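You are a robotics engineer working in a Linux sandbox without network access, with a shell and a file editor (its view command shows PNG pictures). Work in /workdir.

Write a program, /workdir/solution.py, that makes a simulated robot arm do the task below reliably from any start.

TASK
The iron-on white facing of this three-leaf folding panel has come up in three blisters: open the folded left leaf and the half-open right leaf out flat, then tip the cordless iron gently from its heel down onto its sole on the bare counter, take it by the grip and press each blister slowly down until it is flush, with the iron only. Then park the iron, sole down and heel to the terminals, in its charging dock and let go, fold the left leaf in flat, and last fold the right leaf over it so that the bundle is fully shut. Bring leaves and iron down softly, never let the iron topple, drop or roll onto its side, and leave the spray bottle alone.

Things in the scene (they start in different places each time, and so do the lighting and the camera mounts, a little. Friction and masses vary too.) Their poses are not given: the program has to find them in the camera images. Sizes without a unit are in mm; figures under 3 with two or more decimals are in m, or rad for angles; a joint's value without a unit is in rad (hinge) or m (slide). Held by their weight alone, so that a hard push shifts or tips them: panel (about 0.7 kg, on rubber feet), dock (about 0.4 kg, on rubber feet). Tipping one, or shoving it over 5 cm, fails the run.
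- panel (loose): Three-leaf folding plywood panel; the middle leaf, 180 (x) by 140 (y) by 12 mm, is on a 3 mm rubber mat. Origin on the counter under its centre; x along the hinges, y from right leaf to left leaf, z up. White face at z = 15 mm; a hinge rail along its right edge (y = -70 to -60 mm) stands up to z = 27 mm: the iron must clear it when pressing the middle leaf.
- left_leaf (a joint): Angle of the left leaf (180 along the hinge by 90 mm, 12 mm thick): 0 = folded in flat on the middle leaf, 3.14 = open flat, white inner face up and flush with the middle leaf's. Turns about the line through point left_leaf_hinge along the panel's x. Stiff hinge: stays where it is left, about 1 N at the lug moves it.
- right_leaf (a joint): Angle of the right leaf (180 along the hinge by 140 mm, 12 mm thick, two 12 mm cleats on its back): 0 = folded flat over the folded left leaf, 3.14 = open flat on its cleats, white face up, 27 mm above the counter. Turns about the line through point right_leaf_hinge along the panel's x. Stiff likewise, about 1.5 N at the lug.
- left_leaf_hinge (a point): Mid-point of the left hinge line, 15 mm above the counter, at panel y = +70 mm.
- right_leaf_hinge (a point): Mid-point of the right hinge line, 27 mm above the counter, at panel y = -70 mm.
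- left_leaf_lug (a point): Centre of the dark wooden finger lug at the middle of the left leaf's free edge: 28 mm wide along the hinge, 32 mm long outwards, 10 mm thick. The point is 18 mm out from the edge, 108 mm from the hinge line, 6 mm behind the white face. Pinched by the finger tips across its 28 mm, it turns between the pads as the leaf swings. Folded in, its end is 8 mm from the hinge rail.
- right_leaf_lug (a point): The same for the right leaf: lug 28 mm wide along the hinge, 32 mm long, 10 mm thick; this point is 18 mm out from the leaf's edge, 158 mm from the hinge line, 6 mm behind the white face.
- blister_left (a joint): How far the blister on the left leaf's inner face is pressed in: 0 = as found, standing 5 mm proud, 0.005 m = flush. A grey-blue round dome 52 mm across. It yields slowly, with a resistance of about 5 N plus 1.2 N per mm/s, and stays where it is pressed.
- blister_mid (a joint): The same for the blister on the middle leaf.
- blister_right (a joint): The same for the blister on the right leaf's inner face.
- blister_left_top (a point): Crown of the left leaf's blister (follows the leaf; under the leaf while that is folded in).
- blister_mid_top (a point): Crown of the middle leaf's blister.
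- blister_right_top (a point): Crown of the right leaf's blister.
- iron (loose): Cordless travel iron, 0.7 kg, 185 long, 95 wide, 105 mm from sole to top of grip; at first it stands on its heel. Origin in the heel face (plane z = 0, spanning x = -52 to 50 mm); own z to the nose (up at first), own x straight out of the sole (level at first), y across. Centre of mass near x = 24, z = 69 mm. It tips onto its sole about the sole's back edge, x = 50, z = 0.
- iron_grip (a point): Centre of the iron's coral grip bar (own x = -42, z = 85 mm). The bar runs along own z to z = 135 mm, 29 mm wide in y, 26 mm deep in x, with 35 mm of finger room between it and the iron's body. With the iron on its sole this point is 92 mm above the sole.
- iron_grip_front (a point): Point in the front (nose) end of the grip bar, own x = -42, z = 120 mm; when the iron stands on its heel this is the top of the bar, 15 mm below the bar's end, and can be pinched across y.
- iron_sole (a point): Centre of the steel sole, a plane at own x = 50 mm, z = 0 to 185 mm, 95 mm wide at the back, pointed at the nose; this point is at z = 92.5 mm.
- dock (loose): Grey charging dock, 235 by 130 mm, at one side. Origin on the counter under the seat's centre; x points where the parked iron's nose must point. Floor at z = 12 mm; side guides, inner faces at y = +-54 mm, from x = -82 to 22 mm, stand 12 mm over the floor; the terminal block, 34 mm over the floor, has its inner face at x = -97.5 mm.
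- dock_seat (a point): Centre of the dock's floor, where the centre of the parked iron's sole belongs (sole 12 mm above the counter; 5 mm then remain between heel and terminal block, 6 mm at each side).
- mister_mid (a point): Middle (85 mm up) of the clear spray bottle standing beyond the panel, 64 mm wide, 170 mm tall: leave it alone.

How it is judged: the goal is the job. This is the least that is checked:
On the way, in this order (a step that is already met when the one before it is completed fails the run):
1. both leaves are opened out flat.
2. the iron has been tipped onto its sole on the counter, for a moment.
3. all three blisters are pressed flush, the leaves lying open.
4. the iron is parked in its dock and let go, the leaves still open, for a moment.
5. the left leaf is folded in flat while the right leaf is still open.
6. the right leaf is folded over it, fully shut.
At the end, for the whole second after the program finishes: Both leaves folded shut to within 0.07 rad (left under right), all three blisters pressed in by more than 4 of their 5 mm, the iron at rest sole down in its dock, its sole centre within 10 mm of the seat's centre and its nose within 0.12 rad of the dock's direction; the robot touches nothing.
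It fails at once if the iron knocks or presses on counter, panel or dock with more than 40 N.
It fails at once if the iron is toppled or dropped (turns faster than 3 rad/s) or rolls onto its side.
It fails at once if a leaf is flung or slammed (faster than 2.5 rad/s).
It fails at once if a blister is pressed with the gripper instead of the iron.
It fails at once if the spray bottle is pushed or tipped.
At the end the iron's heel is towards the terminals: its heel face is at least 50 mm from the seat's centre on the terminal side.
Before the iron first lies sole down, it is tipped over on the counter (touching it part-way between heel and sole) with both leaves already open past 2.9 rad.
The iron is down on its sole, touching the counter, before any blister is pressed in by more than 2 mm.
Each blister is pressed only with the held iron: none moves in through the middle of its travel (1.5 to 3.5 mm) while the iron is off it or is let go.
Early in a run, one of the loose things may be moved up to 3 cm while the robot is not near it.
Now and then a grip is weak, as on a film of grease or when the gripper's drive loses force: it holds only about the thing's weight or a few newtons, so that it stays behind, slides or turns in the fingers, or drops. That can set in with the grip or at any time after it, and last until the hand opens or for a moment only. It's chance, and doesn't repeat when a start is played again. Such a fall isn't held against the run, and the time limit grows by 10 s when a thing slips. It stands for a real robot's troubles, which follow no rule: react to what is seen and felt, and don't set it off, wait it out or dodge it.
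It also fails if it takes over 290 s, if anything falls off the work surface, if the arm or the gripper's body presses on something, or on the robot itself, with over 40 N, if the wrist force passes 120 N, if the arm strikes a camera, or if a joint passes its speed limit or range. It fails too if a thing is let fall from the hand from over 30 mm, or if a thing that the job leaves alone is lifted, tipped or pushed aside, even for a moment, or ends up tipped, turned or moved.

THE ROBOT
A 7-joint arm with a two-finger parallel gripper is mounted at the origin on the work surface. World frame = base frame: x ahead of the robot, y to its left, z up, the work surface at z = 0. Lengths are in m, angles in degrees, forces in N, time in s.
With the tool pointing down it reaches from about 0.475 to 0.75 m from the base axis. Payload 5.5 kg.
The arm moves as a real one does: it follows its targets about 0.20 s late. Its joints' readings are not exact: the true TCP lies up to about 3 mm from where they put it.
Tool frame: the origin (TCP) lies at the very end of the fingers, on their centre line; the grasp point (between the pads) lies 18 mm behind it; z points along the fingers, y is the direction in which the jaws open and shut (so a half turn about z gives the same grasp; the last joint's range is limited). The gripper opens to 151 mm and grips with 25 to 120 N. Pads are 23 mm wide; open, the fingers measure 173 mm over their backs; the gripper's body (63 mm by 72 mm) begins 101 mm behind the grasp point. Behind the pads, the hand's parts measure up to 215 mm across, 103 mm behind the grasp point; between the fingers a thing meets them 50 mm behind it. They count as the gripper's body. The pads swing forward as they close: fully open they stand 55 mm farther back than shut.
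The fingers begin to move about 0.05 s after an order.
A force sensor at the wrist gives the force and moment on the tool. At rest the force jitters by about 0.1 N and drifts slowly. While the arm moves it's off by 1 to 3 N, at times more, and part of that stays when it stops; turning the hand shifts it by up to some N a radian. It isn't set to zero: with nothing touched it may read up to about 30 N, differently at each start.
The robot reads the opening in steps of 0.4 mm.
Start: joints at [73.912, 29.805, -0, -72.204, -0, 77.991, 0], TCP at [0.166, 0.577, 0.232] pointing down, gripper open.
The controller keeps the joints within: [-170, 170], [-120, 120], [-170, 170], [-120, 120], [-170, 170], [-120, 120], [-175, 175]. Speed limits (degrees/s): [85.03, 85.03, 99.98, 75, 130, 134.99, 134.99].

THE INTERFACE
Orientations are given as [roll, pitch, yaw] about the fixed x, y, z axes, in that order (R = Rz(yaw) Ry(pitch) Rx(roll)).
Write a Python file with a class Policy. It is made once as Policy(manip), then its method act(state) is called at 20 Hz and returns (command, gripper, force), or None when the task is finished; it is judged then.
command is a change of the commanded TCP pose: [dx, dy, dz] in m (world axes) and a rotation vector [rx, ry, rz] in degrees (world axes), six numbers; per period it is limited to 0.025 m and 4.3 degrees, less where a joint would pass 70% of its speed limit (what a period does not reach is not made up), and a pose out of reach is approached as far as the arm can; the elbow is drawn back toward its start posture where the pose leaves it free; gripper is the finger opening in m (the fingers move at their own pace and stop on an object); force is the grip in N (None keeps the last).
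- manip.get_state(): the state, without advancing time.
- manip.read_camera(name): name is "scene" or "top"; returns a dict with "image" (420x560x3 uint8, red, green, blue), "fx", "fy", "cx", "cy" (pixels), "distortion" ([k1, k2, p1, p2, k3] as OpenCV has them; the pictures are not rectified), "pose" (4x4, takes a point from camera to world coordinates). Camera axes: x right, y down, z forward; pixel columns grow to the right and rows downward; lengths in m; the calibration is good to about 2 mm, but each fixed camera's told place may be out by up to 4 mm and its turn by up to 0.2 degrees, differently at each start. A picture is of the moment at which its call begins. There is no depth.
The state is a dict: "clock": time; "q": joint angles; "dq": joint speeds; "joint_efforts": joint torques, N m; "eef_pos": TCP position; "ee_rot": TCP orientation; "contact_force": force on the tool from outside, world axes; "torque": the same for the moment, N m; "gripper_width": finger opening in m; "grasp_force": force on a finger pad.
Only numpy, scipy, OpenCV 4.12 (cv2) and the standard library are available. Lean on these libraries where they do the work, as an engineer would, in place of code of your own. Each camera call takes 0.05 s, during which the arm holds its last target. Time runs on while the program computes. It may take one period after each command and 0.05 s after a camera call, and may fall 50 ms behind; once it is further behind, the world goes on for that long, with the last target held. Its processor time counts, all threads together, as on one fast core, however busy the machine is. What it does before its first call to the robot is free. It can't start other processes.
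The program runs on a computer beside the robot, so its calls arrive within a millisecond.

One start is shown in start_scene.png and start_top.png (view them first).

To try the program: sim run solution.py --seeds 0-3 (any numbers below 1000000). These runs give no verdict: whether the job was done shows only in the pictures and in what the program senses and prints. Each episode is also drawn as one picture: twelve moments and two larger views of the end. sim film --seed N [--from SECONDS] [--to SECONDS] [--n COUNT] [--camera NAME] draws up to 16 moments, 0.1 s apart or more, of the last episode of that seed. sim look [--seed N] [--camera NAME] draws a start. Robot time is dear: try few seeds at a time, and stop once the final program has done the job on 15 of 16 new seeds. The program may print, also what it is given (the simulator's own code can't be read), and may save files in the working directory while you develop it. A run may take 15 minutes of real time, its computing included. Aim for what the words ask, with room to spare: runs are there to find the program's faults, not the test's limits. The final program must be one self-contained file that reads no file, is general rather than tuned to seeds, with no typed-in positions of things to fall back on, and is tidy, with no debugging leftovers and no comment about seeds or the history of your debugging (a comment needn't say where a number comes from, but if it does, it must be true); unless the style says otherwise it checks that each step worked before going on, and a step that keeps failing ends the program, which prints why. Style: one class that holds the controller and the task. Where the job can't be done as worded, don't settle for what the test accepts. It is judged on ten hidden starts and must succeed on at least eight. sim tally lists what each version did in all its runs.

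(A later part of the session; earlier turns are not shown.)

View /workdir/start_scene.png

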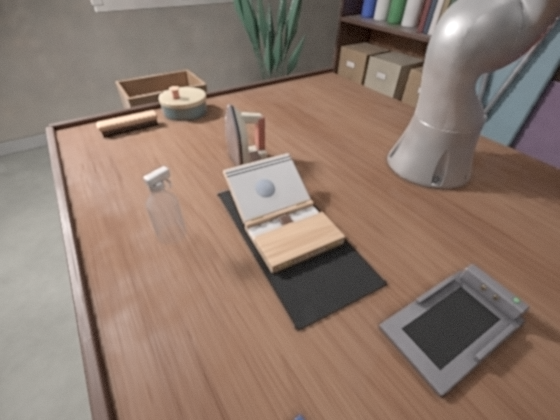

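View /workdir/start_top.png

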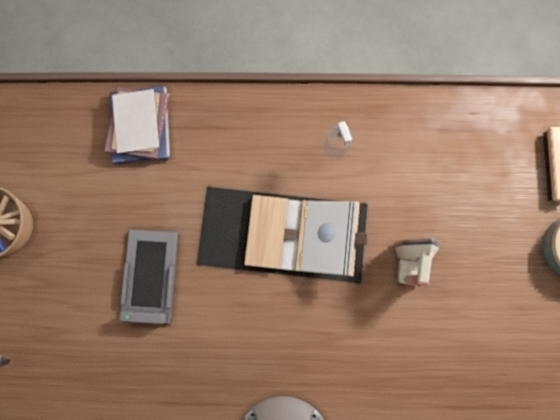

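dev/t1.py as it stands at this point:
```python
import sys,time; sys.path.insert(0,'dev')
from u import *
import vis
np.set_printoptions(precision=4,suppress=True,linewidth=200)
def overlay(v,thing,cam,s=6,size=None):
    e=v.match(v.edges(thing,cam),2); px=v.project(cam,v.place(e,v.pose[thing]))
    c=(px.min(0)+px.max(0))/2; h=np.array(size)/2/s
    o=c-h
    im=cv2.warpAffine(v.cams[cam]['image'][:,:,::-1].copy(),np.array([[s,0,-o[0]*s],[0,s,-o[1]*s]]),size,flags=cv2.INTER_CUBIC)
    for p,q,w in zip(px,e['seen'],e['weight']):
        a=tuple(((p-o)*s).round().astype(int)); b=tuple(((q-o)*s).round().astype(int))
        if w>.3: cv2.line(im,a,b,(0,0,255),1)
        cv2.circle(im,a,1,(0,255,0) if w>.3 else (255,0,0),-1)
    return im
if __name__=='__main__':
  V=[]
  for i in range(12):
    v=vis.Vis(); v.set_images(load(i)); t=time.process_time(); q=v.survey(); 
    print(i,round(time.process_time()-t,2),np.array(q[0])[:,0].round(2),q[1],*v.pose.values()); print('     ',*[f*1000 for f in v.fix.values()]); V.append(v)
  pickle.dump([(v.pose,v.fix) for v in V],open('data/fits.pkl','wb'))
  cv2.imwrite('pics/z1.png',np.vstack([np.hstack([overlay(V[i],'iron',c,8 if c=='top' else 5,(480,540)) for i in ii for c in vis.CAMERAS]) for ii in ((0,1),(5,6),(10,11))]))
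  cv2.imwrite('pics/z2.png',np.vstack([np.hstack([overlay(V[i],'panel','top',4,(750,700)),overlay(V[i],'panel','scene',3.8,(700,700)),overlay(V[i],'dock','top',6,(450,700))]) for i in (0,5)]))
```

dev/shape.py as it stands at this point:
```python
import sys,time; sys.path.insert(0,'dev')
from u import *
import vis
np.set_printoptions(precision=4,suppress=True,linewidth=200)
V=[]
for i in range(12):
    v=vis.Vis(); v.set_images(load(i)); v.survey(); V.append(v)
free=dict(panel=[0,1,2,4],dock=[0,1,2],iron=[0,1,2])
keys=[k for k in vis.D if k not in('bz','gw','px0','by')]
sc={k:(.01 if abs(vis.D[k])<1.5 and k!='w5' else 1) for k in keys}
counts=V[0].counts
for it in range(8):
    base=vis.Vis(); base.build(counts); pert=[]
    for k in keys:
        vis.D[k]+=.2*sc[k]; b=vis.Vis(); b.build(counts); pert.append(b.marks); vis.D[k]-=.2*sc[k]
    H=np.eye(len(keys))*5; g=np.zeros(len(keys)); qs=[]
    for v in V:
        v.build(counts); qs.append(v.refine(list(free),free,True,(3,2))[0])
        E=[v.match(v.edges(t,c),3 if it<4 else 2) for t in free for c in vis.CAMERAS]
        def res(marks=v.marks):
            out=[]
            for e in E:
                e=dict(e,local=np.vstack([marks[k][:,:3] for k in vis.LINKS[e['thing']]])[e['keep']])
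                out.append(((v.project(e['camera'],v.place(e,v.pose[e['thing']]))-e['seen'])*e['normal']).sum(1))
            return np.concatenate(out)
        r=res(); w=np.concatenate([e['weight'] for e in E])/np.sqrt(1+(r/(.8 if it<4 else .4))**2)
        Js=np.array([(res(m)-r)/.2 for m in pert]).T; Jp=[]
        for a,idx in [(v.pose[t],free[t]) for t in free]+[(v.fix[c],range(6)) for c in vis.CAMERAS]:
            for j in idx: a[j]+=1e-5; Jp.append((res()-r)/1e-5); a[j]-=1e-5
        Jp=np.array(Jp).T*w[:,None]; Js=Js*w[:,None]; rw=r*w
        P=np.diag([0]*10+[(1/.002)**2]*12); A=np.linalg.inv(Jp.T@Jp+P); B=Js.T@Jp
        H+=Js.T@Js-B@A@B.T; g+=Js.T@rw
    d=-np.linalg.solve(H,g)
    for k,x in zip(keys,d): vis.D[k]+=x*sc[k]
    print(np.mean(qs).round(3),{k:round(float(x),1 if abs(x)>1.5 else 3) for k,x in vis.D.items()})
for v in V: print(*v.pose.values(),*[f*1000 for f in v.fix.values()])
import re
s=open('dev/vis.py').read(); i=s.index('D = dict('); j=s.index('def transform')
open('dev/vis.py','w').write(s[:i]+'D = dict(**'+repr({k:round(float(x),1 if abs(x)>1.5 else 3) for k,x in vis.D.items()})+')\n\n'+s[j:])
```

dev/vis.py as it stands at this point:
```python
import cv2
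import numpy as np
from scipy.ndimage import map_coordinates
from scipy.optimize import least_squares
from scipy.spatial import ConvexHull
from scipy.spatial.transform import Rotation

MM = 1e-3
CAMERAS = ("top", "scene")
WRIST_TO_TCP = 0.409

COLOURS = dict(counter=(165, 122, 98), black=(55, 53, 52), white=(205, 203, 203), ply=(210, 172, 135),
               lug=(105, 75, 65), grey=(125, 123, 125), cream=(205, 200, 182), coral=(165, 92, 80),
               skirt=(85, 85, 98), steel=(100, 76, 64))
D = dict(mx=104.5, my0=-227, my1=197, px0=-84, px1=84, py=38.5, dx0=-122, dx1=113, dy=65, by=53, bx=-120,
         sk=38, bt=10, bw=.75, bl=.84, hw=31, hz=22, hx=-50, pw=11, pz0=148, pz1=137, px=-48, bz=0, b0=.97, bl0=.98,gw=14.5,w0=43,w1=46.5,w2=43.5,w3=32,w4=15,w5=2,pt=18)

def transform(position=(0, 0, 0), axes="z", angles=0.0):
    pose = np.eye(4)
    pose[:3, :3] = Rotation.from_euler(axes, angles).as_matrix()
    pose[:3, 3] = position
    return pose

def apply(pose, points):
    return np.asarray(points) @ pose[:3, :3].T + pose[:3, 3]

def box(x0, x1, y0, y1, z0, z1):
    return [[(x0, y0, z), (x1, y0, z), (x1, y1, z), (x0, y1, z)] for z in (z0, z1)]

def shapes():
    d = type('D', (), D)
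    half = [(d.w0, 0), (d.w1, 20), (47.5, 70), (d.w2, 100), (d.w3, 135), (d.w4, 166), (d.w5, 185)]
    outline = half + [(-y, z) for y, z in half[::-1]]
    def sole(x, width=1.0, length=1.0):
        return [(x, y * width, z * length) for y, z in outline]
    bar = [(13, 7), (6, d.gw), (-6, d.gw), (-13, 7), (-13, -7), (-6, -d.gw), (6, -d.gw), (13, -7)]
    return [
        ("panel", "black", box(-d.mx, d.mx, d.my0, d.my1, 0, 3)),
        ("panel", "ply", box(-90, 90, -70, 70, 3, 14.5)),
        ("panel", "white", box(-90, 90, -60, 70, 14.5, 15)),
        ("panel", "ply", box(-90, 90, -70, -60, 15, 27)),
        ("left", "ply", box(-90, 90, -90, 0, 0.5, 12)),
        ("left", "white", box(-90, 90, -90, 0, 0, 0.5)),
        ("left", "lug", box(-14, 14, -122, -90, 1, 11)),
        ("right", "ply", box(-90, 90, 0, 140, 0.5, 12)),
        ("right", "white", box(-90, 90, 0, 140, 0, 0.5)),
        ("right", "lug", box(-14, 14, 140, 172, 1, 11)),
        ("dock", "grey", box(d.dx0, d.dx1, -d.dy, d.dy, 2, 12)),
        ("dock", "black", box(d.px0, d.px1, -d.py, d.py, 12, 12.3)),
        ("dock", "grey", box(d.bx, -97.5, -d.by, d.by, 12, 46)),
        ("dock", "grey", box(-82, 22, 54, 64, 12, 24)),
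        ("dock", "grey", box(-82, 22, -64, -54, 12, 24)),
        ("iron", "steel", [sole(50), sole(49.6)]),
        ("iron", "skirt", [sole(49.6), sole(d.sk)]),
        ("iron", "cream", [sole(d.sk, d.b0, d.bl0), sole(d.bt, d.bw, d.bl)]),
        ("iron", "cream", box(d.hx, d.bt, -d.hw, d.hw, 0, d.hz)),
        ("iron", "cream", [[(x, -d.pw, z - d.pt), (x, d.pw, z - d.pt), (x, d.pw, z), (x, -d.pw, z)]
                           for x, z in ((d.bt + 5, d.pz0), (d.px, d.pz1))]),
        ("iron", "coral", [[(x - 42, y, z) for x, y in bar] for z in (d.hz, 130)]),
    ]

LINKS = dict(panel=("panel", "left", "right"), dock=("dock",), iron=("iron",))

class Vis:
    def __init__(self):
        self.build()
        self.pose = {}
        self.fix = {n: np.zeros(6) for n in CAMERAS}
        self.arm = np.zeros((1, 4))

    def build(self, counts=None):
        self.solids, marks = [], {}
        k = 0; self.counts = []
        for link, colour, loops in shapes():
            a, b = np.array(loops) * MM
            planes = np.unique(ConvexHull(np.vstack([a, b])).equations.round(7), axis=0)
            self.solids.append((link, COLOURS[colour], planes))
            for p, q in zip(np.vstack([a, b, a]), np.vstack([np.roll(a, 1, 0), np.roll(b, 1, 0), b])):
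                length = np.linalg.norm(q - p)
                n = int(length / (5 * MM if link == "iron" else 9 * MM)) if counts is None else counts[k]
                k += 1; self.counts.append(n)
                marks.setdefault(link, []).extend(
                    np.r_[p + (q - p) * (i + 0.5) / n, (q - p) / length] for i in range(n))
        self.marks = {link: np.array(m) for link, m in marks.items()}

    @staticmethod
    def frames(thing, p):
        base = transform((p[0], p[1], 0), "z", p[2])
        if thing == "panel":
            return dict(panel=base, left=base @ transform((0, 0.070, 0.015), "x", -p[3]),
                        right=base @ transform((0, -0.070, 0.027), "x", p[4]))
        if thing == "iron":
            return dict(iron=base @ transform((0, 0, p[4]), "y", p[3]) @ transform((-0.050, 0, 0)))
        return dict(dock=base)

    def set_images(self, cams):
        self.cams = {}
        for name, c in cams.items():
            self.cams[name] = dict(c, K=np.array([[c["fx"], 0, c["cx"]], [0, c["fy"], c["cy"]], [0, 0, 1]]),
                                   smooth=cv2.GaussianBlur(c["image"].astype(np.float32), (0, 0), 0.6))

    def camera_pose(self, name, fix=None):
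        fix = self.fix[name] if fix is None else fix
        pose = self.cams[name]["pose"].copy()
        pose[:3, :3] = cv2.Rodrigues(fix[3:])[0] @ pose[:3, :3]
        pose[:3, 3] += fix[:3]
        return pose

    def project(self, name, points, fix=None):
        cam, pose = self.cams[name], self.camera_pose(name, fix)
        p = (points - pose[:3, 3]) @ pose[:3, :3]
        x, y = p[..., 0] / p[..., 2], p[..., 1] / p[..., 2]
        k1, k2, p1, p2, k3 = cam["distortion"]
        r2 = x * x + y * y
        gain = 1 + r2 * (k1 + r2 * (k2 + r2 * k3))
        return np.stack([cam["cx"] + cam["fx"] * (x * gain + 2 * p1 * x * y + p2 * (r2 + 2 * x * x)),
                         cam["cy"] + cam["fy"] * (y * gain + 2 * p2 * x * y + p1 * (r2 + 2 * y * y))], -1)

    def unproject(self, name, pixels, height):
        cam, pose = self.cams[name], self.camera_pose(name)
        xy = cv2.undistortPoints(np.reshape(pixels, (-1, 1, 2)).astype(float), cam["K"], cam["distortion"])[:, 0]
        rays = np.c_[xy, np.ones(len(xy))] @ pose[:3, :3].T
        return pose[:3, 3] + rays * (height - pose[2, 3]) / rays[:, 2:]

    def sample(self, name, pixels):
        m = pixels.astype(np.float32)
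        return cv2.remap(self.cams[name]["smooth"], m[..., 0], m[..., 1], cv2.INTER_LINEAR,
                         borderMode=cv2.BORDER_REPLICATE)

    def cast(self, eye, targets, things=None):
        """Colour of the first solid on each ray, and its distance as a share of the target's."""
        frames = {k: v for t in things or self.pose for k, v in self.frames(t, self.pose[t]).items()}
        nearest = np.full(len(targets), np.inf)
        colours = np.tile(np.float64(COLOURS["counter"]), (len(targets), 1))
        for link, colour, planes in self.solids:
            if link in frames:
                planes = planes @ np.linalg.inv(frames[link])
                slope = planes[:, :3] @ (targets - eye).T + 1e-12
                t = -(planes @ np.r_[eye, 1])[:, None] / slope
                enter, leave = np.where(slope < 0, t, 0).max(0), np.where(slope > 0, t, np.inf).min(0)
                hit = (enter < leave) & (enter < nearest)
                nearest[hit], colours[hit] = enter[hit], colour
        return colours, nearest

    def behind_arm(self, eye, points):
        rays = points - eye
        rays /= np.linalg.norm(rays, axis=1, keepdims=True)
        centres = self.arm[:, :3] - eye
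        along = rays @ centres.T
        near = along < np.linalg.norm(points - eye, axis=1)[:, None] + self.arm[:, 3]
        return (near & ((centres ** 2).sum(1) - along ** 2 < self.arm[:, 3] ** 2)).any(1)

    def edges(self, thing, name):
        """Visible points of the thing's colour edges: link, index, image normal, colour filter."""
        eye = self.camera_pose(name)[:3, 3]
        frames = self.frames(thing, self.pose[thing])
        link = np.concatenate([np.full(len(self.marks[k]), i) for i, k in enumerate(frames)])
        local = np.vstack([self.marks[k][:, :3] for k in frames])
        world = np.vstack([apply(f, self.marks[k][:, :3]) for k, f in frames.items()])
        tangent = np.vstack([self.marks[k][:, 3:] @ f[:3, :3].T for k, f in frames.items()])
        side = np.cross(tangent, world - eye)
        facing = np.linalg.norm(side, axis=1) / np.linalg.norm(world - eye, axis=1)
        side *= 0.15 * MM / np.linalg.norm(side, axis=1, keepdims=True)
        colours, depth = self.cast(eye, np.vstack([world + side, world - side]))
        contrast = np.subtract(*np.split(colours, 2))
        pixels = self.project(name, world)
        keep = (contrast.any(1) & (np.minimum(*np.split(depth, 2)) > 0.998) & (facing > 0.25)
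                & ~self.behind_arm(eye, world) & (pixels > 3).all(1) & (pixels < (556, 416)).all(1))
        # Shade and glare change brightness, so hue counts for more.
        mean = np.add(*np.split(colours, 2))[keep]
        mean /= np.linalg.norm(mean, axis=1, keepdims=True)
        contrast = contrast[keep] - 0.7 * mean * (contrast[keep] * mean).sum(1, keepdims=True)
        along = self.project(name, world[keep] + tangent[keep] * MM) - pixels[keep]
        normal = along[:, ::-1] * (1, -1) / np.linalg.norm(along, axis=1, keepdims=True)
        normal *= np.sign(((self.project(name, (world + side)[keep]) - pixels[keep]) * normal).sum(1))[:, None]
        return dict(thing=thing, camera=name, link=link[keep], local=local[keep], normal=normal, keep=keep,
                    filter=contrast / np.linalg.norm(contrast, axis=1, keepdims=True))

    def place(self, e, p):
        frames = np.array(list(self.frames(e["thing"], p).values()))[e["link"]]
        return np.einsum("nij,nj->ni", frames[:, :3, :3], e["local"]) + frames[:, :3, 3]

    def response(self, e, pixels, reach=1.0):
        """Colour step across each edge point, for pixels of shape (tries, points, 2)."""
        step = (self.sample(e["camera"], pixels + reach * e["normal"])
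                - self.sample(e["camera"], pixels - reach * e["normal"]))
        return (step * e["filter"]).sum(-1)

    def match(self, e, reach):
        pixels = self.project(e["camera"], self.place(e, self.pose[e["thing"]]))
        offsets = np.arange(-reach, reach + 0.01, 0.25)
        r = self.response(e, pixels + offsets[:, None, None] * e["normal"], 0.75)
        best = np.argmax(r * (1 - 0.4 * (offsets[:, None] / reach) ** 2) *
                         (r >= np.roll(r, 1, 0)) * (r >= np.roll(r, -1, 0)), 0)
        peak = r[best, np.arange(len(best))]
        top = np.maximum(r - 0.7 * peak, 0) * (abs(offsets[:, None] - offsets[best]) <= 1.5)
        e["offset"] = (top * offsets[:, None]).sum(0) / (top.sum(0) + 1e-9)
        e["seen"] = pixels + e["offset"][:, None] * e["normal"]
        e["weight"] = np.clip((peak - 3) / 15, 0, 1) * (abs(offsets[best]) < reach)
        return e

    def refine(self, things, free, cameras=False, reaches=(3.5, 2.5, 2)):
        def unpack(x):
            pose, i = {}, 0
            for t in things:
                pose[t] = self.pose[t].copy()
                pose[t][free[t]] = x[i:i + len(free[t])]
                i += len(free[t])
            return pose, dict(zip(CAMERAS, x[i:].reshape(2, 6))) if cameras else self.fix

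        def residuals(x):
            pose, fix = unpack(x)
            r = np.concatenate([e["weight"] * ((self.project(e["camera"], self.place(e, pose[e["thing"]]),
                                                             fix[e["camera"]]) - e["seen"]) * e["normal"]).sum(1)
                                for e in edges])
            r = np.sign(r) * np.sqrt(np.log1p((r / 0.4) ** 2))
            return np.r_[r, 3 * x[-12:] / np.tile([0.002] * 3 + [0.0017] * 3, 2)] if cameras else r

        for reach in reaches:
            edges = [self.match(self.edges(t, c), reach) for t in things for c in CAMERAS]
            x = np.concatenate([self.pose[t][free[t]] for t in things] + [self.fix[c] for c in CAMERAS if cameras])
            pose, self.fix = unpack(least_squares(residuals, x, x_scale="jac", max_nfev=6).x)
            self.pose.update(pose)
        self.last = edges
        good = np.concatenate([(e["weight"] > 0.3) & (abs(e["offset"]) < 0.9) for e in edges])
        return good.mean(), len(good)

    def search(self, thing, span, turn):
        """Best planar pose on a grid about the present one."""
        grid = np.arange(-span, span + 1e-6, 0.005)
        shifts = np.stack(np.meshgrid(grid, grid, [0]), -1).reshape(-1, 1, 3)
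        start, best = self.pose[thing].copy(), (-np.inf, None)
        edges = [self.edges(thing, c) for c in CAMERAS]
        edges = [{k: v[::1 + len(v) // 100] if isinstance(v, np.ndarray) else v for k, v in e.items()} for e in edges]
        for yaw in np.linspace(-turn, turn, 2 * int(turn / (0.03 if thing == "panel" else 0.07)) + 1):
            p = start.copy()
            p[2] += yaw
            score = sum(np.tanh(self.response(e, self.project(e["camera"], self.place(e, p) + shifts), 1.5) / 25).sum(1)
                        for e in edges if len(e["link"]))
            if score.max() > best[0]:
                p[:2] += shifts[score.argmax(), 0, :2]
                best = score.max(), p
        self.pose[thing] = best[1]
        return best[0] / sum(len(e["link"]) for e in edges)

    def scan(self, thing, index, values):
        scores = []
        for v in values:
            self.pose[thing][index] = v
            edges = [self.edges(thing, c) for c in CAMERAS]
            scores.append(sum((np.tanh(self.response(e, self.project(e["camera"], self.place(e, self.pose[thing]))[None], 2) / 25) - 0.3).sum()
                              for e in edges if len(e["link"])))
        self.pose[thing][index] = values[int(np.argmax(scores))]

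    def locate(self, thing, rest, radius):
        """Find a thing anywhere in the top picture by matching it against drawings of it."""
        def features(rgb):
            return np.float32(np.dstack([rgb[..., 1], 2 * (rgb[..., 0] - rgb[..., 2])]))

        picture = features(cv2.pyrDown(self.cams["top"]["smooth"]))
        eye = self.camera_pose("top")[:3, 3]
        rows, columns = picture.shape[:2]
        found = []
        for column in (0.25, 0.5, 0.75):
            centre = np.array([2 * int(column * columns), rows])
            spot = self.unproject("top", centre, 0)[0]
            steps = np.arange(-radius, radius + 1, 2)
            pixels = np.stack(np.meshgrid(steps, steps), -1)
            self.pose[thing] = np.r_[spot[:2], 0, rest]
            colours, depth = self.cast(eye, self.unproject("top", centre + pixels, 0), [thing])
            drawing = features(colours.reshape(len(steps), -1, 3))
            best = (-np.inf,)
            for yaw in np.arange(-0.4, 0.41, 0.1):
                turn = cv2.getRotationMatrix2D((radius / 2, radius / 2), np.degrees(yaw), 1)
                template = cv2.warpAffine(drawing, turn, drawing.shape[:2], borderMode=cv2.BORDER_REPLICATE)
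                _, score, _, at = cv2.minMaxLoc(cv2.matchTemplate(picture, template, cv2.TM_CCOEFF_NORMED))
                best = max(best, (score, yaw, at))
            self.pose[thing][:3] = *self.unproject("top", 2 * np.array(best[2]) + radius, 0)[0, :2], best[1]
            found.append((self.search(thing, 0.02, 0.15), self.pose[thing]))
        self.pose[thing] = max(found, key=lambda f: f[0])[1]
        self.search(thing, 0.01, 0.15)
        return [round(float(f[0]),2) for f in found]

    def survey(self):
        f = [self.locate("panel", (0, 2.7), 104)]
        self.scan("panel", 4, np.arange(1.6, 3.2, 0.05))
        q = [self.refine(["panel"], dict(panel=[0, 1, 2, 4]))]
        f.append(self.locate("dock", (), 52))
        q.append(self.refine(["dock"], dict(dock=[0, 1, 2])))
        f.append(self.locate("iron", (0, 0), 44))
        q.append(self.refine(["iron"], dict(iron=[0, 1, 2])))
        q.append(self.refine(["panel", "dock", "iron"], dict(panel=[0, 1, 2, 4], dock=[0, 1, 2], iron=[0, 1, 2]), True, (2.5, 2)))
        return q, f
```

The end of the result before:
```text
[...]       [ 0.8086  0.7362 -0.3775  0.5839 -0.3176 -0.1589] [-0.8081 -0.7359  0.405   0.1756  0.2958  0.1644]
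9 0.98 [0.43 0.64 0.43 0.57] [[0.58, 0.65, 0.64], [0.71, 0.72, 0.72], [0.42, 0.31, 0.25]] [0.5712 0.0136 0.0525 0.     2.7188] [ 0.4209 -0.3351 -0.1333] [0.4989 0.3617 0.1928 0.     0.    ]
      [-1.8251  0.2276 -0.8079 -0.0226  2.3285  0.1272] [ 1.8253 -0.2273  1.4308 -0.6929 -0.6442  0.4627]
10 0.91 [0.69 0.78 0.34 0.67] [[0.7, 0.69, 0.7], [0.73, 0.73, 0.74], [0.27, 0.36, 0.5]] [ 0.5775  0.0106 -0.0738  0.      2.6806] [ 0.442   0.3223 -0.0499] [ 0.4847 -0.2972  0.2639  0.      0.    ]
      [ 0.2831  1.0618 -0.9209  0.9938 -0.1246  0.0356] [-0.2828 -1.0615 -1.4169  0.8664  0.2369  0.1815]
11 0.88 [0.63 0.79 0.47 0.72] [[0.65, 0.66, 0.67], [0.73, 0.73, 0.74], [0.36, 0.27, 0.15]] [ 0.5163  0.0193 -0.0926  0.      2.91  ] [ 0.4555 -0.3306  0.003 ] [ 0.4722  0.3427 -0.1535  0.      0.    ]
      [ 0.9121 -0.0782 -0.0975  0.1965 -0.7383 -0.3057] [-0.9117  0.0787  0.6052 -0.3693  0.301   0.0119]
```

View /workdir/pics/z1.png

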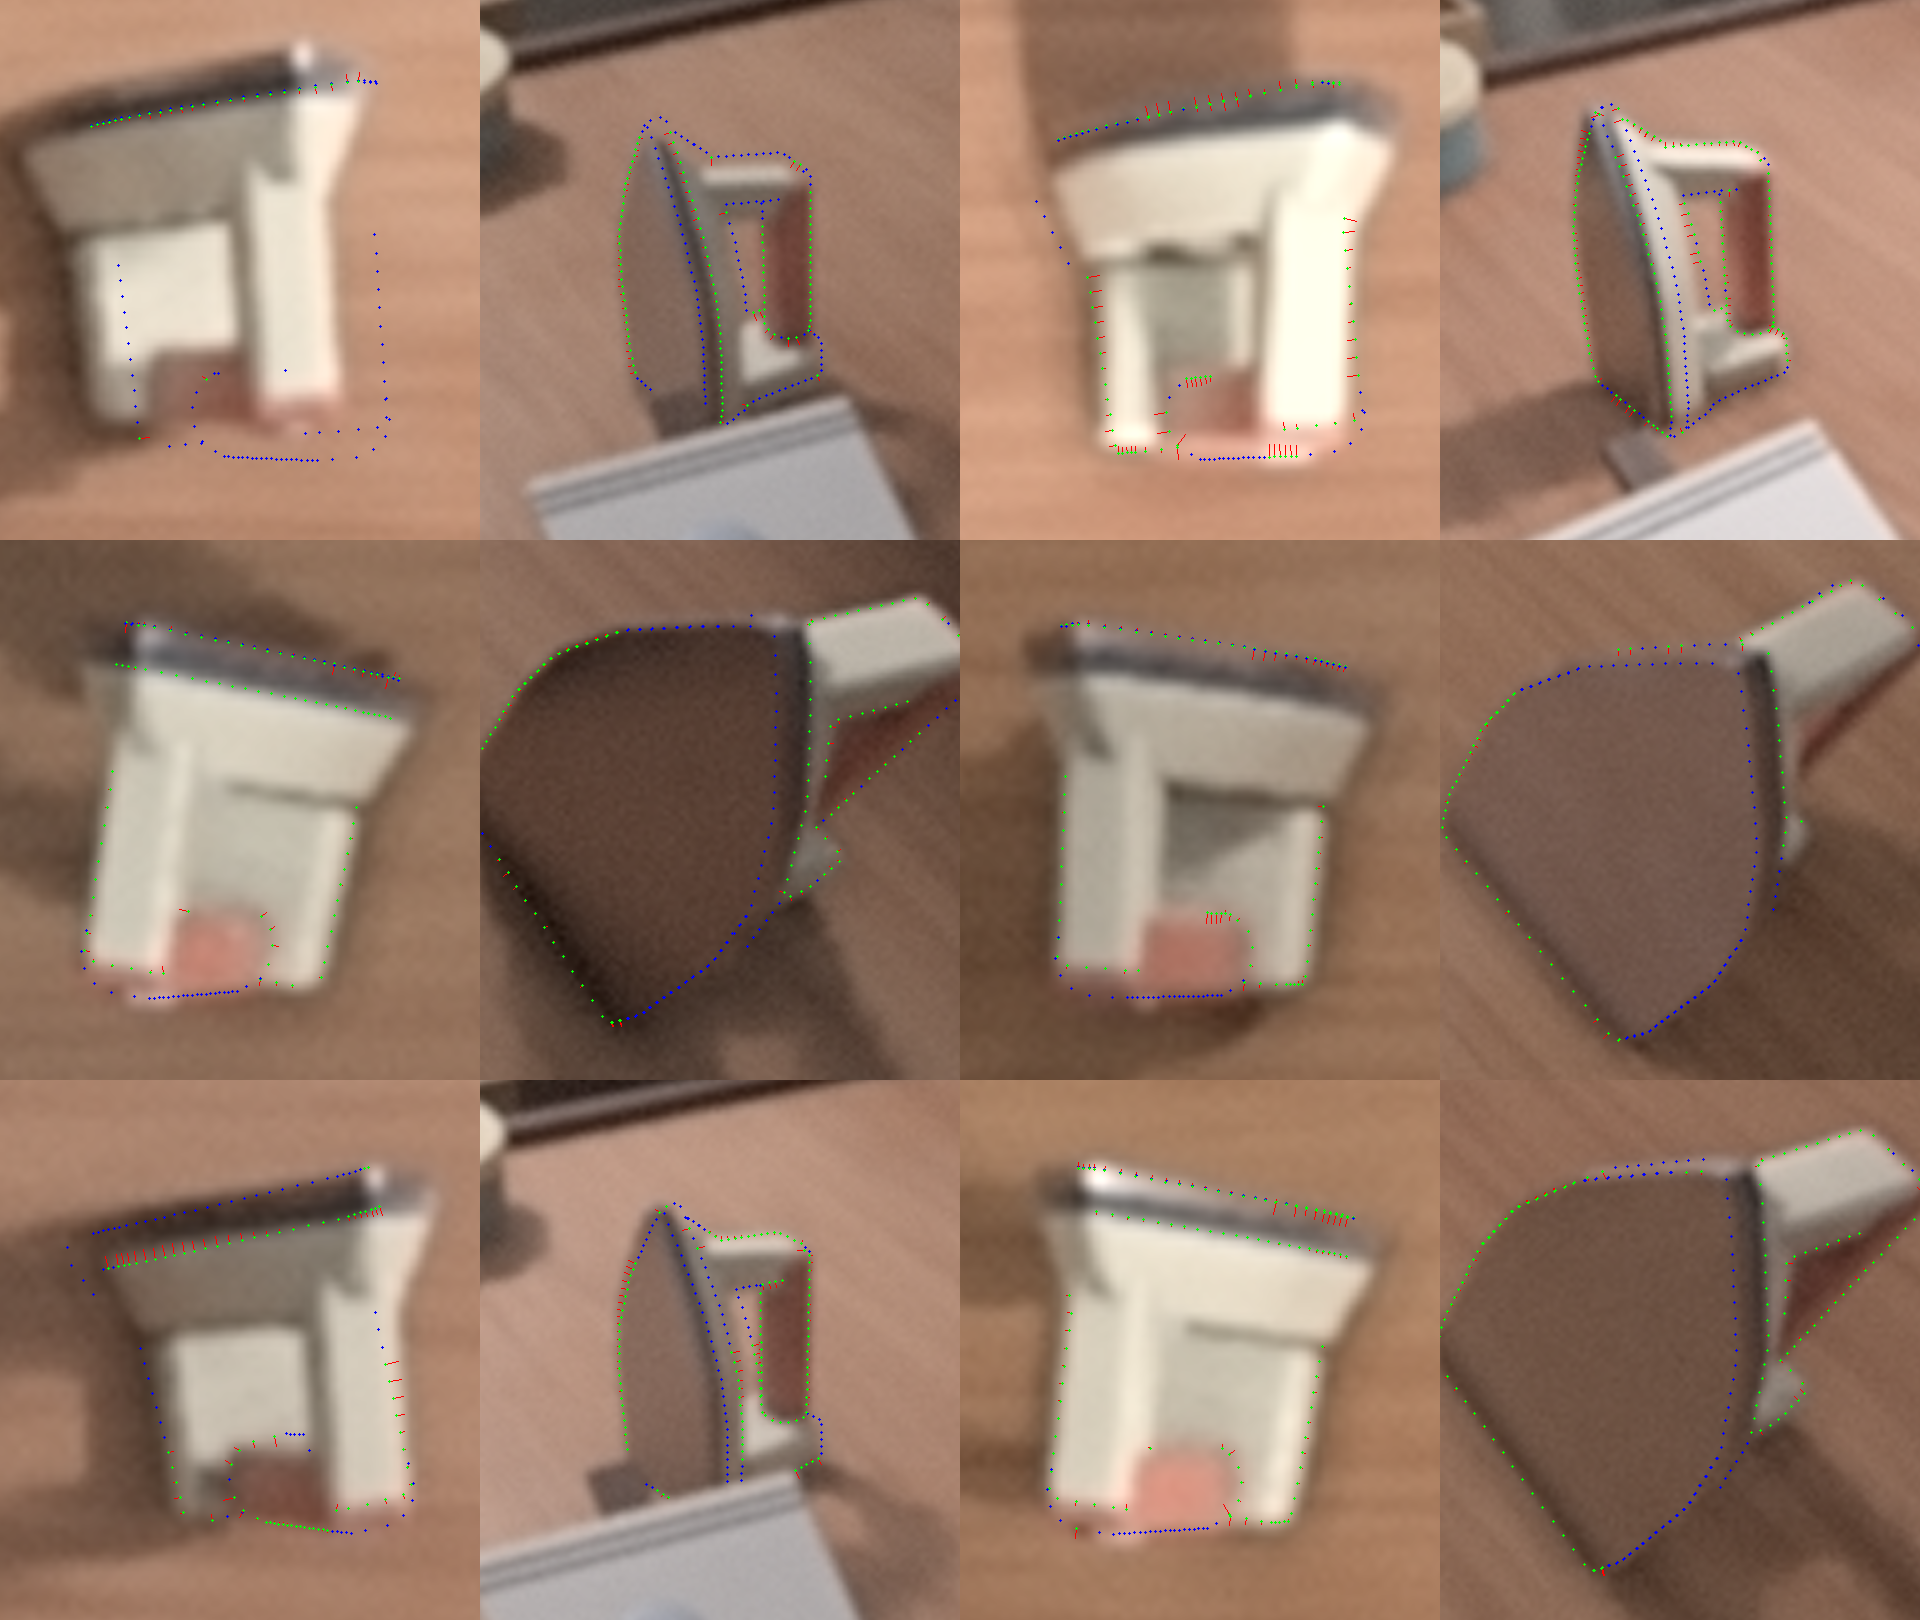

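```bash
cd /workdir; python3 - <<'E'
s=open('dev/vis.py').read()
s=s.replace('''        ("iron", "steel", [sole(50), sole(49.6)]),
        ("iron", "skirt", [sole(49.6), sole(d.sk)]),''','''        ("iron", "skirt", [sole(50), sole(d.sk)]),''').replace("sole(d.sk, d.b0, d.bl0)","sole(d.sk)").replace("skirt=(85, 85, 98), steel=(100, 76, 64)","skirt=(88, 80, 82)")
s=s.replace("(d.w5, 185)","(1, 185)").replace("> 0.998)","> 0.995)").replace("(facing > 0.25)","(facing > 0.1)")
s=s.replace("normal=normal, keep=keep,","normal=normal, keep=keep, length=np.minimum(np.linalg.norm(along, axis=1) / 0.4, 1),")
s=s.replace('''* (abs(offsets[best]) < reach)''','''* (abs(offsets[best]) < reach) * np.sqrt(e["length"])''')
s=s.replace('''            r = np.sign(r) * np.sqrt(np.log1p((r / 0.4) ** 2))
''','').replace("np.r_[r, 3 * x","np.r_[r, 1.0 * x")
s=s.replace('''            edges = [self.match(self.edges(t, c), reach) for t in things for c in CAMERAS]
''','''            if reach > 2 or edges is None:
                edges = [self.edges(t, c) for t in things for c in CAMERAS]
            for e in edges:
                self.match(e, max(reach, 2))
                e["weight"] /= np.hypot(1, 2.5 * e["offset"] / reach)
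''').replace("        for reach in reaches:","        edges = None\n        for reach in reaches:").replace('x_scale="jac", max_nfev=6','x_scale="jac", max_nfev=2').replace("reaches=(3.5, 2.5, 2)","reaches=(4, 3, 2, 2, 1.5, 1.2)")
s=s.replace('''np.tanh(self.response(e, self.project(e["camera"], self.place(e, p) + shifts), 1.5) / 25).sum(1)''','''np.tanh(self.response(e, self.project(e["camera"], self.place(e, p) + shifts), 1.5) / 40) @ e["length"]''').replace('''sum(len(e["link"]) for e in edges)''','''sum(e["length"].sum() for e in edges)''')
s=s.replace('''        f.append(self.locate("iron"''','''        self.refine(["panel", "dock"], dict(panel=[0, 1, 2, 4], dock=[0, 1, 2]), True)
        f.append(self.locate("iron"''').replace("True, (2.5, 2)","True, (2, 1.5, 1.2)")
open('dev/vis.py','w').write(s)
E
sed -i "s/not in('bz','gw','px0','by')/not in('bz','gw','px0','by','b0','bl0','w5')/; s/True,(3,2)/True,(3,2,1.5)/" dev/shape.py
export OMP_NUM_THREADS=1 OPENBLAS_NUM_THREADS=1;  python3 dev/shape.py | sed -n 8p; python3 dev/t1.py
```

View /workdir/pics/z1.png

```text
0.725 {'mx': 104.4, 'my0': -228.5, 'my1': 200.3, 'px0': -84.0, 'px1': 84.2, 'py': 39.3, 'dx0': -122.6, 'dx1': 111.0, 'dy': 64.8, 'by': 53.0, 'bx': -120.0, 'sk': 37.5, 'bt': 11.5, 'bw': 0.731, 'bl': 0.84, 'hw': 25.6, 'hz': 26.5, 'hx': -50.4, 'pw': 11.2, 'pz0': 150.6, 'pz1': 136.9, 'px': -46.5, 'bz': 0.0, 'b0': 0.961, 'bl0': 0.968, 'gw': 14.5, 'w0': 40.0, 'w1': 45.0, 'w2': 43.1, 'w3': 30.2, 'w4': 10.5, 'w5': -0.119, 'pt': 20.9}
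0 0.91 [0.45 0.29 0.76 0.77] [[0.63, 0.63, 0.64], [0.58, 0.53, 0.53], [0.32, 0.08, 0.61]] [ 0.5544  0.0125 -0.0993  0.      2.7366] [ 0.4532  0.3512 -0.1508] [ 0.4904 -0.3125  0.0941  0.      0.    ]
      [-1.4605 -0.3792 -4.1508 -0.5743  1.5556  0.1925] [ 1.4605  0.3792 -3.4728  0.6731 -1.9291  0.1155]
1 0.9 [0.4  0.37 0.7  0.71] [[0.67, 0.67, 0.67], [0.59, 0.54, 0.54], [0.55, 0.68, 0.68]] [0.5451 0.0384 0.0876 0.     2.6849] [0.4315 0.3347 0.0106] [ 0.4901 -0.3532 -0.0299  0.      0.    ]
      [ 1.3384 -2.2978 -0.0922 -1.4202 -0.3692 -0.7406] [-1.3384  2.2978  1.694  -0.2438  0.7596 -0.3161]
2 0.89 [0.52 0.74 0.71 0.73] [[0.54, 0.54, 0.54], [0.71, 0.7, 0.64], [0.43, 0.09, 0.64]] [ 0.5288  0.0143 -0.0828  0.      2.7745] [ 0.4447  0.3452 -0.1045] [ 0.4802 -0.3359 -0.1713  0.      0.    ]
      [-1.5513  0.4984 -3.5233  0.2631  2.2546  0.0586] [ 1.5513 -0.4984  1.7796 -0.4938  0.0748  0.5164]
3 0.9 [0.69 0.63 0.74 0.73] [[0.57, 0.57, 0.56], [0.64, 0.64, 0.65], [0.17, 0.16, 0.69]] [0.5168 0.0114 0.0167 0.     2.8807] [0.4243 0.3326 0.0068] [ 0.4987 -0.3576 -0.1311  0.      0.    ]
      [ 0.4077  1.0562 -2.4196  1.3529  0.3525  0.0318] [-0.4077 -1.0562 -0.8477  0.8156  0.047   0.176 ]
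4 0.92 [0.66 0.83 0.7  0.72] [[0.63, 0.61, 0.61], [0.69, 0.65, 0.65], [0.43, 0.11, 0.57]] [ 0.5739  0.0218 -0.0863  0.      2.6886] [ 0.443   0.3309 -0.0062] [ 0.5015 -0.3386 -0.1233  0.      0.    ]
      [ 0.8251  0.9408 -0.1925  0.68   -0.1414  2.0501] [-0.8251 -0.9408 -2.423   0.4506 -0.9709 -2.0001]
5 0.9 [0.64 0.61 0.55 0.66] [[0.54, 0.54, 0.62], [0.61, 0.61, 0.62], [0.28, 0.35, 0.18]] [ 0.5663  0.0321 -0.045   0.      2.8573] [ 0.4215 -0.3131 -0.083 ] [ 0.4714  0.3212 -0.1777  0.      0.    ]
      [ 1.0692 -0.0237 -0.7923  0.3651  0.046   1.5335] [-1.0692  0.0237 -0.9005 -0.8572 -0.258  -1.82  ]
6 0.89 [0.56 0.69 0.59 0.71] [[0.53, 0.53, 0.55], [0.67, 0.65, 0.65], [0.46, 0.47, 0.19]] [ 0.5494  0.0154 -0.0216  0.      2.9428] [ 0.4499 -0.3494  0.1061] [ 0.5099  0.337  -0.0602  0.      0.    ]
      [ 2.0829  0.7028 -1.6454  1.3964 -1.105  -0.3033] [-2.0829 -0.7028 -2.3926  0.029  -0.1794 -0.0945]
7 0.9 [0.68 0.65 0.8  0.76] [[0.61, 0.64, 0.62], [0.59, 0.59, 0.65], [0.35, 0.14, 0.67]] [ 0.5528  0.035  -0.0558  0.      2.8556] [ 0.4312  0.3497 -0.066 ] [ 0.4999 -0.329   0.1294  0.      0.    ]
      [ 0.7887  1.1052 -2.9049  1.1502  0.0204 -1.05  ] [-0.7887 -1.1052 -1.728   0.8461 -0.566   1.1697]
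8 0.88 [0.66 0.68 0.65 0.68] [[0.57, 0.57, 0.55], [0.65, 0.65, 0.65], [0.19, 0.34, 0.2]] [0.5348 0.0372 0.0546 0.     2.8382] [ 0.4251 -0.335  -0.0767] [ 0.507   0.3275 -0.0481  0.      0.    ]
      [ 1.4633  0.7617 -1.8307  0.7545  0.0968 -0.5103] [-1.4633 -0.7617 -0.1772  0.5545  0.3703  0.3457]
9 0.89 [0.39 0.6  0.54 0.63] [[0.52, 0.53, 0.52], [0.65, 0.65, 0.64], [0.48, 0.42, 0.21]] [0.5706 0.014  0.0518 0.     2.7131] [ 0.4206 -0.3348 -0.1338] [0.4974 0.3611 0.1906 0.     0.    ]
      [-1.7464  0.3422 -1.8247 -0.0563  2.7806  0.0829] [ 1.7464 -0.3422  1.5923 -1.0138 -0.7261  0.5195]
10 0.92 [0.67 0.67 0.74 0.72] [[0.57, 0.58, 0.63], [0.57, 0.57, 0.59], [0.36, 0.12, 0.37]] [ 0.5775  0.0113 -0.0736  0.      2.6743] [ 0.4421  0.3222 -0.05  ] [ 0.4861 -0.3083  0.139   0.      0.    ]
      [ 0.4391  1.0959 -1.9378  1.0563 -0.1055  0.3107] [-0.4391 -1.0959 -1.5917  0.4513  0.196  -0.129 ]
11 0.93 [0.69 0.67 0.67 0.74] [[0.58, 0.62, 0.63], [0.65, 0.65, 0.68], [0.52, 0.24, 0.16]] [ 0.5161  0.0199 -0.0931  0.      2.9072] [ 0.4557 -0.3299  0.0024] [ 0.472   0.3431 -0.145   0.      0.    ]
      [ 1.4804 -0.0664 -1.6097  0.3649 -0.4011 -0.4118] [-1.4804  0.0664  0.3264 -0.6452  0.1632 -0.0475]
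```

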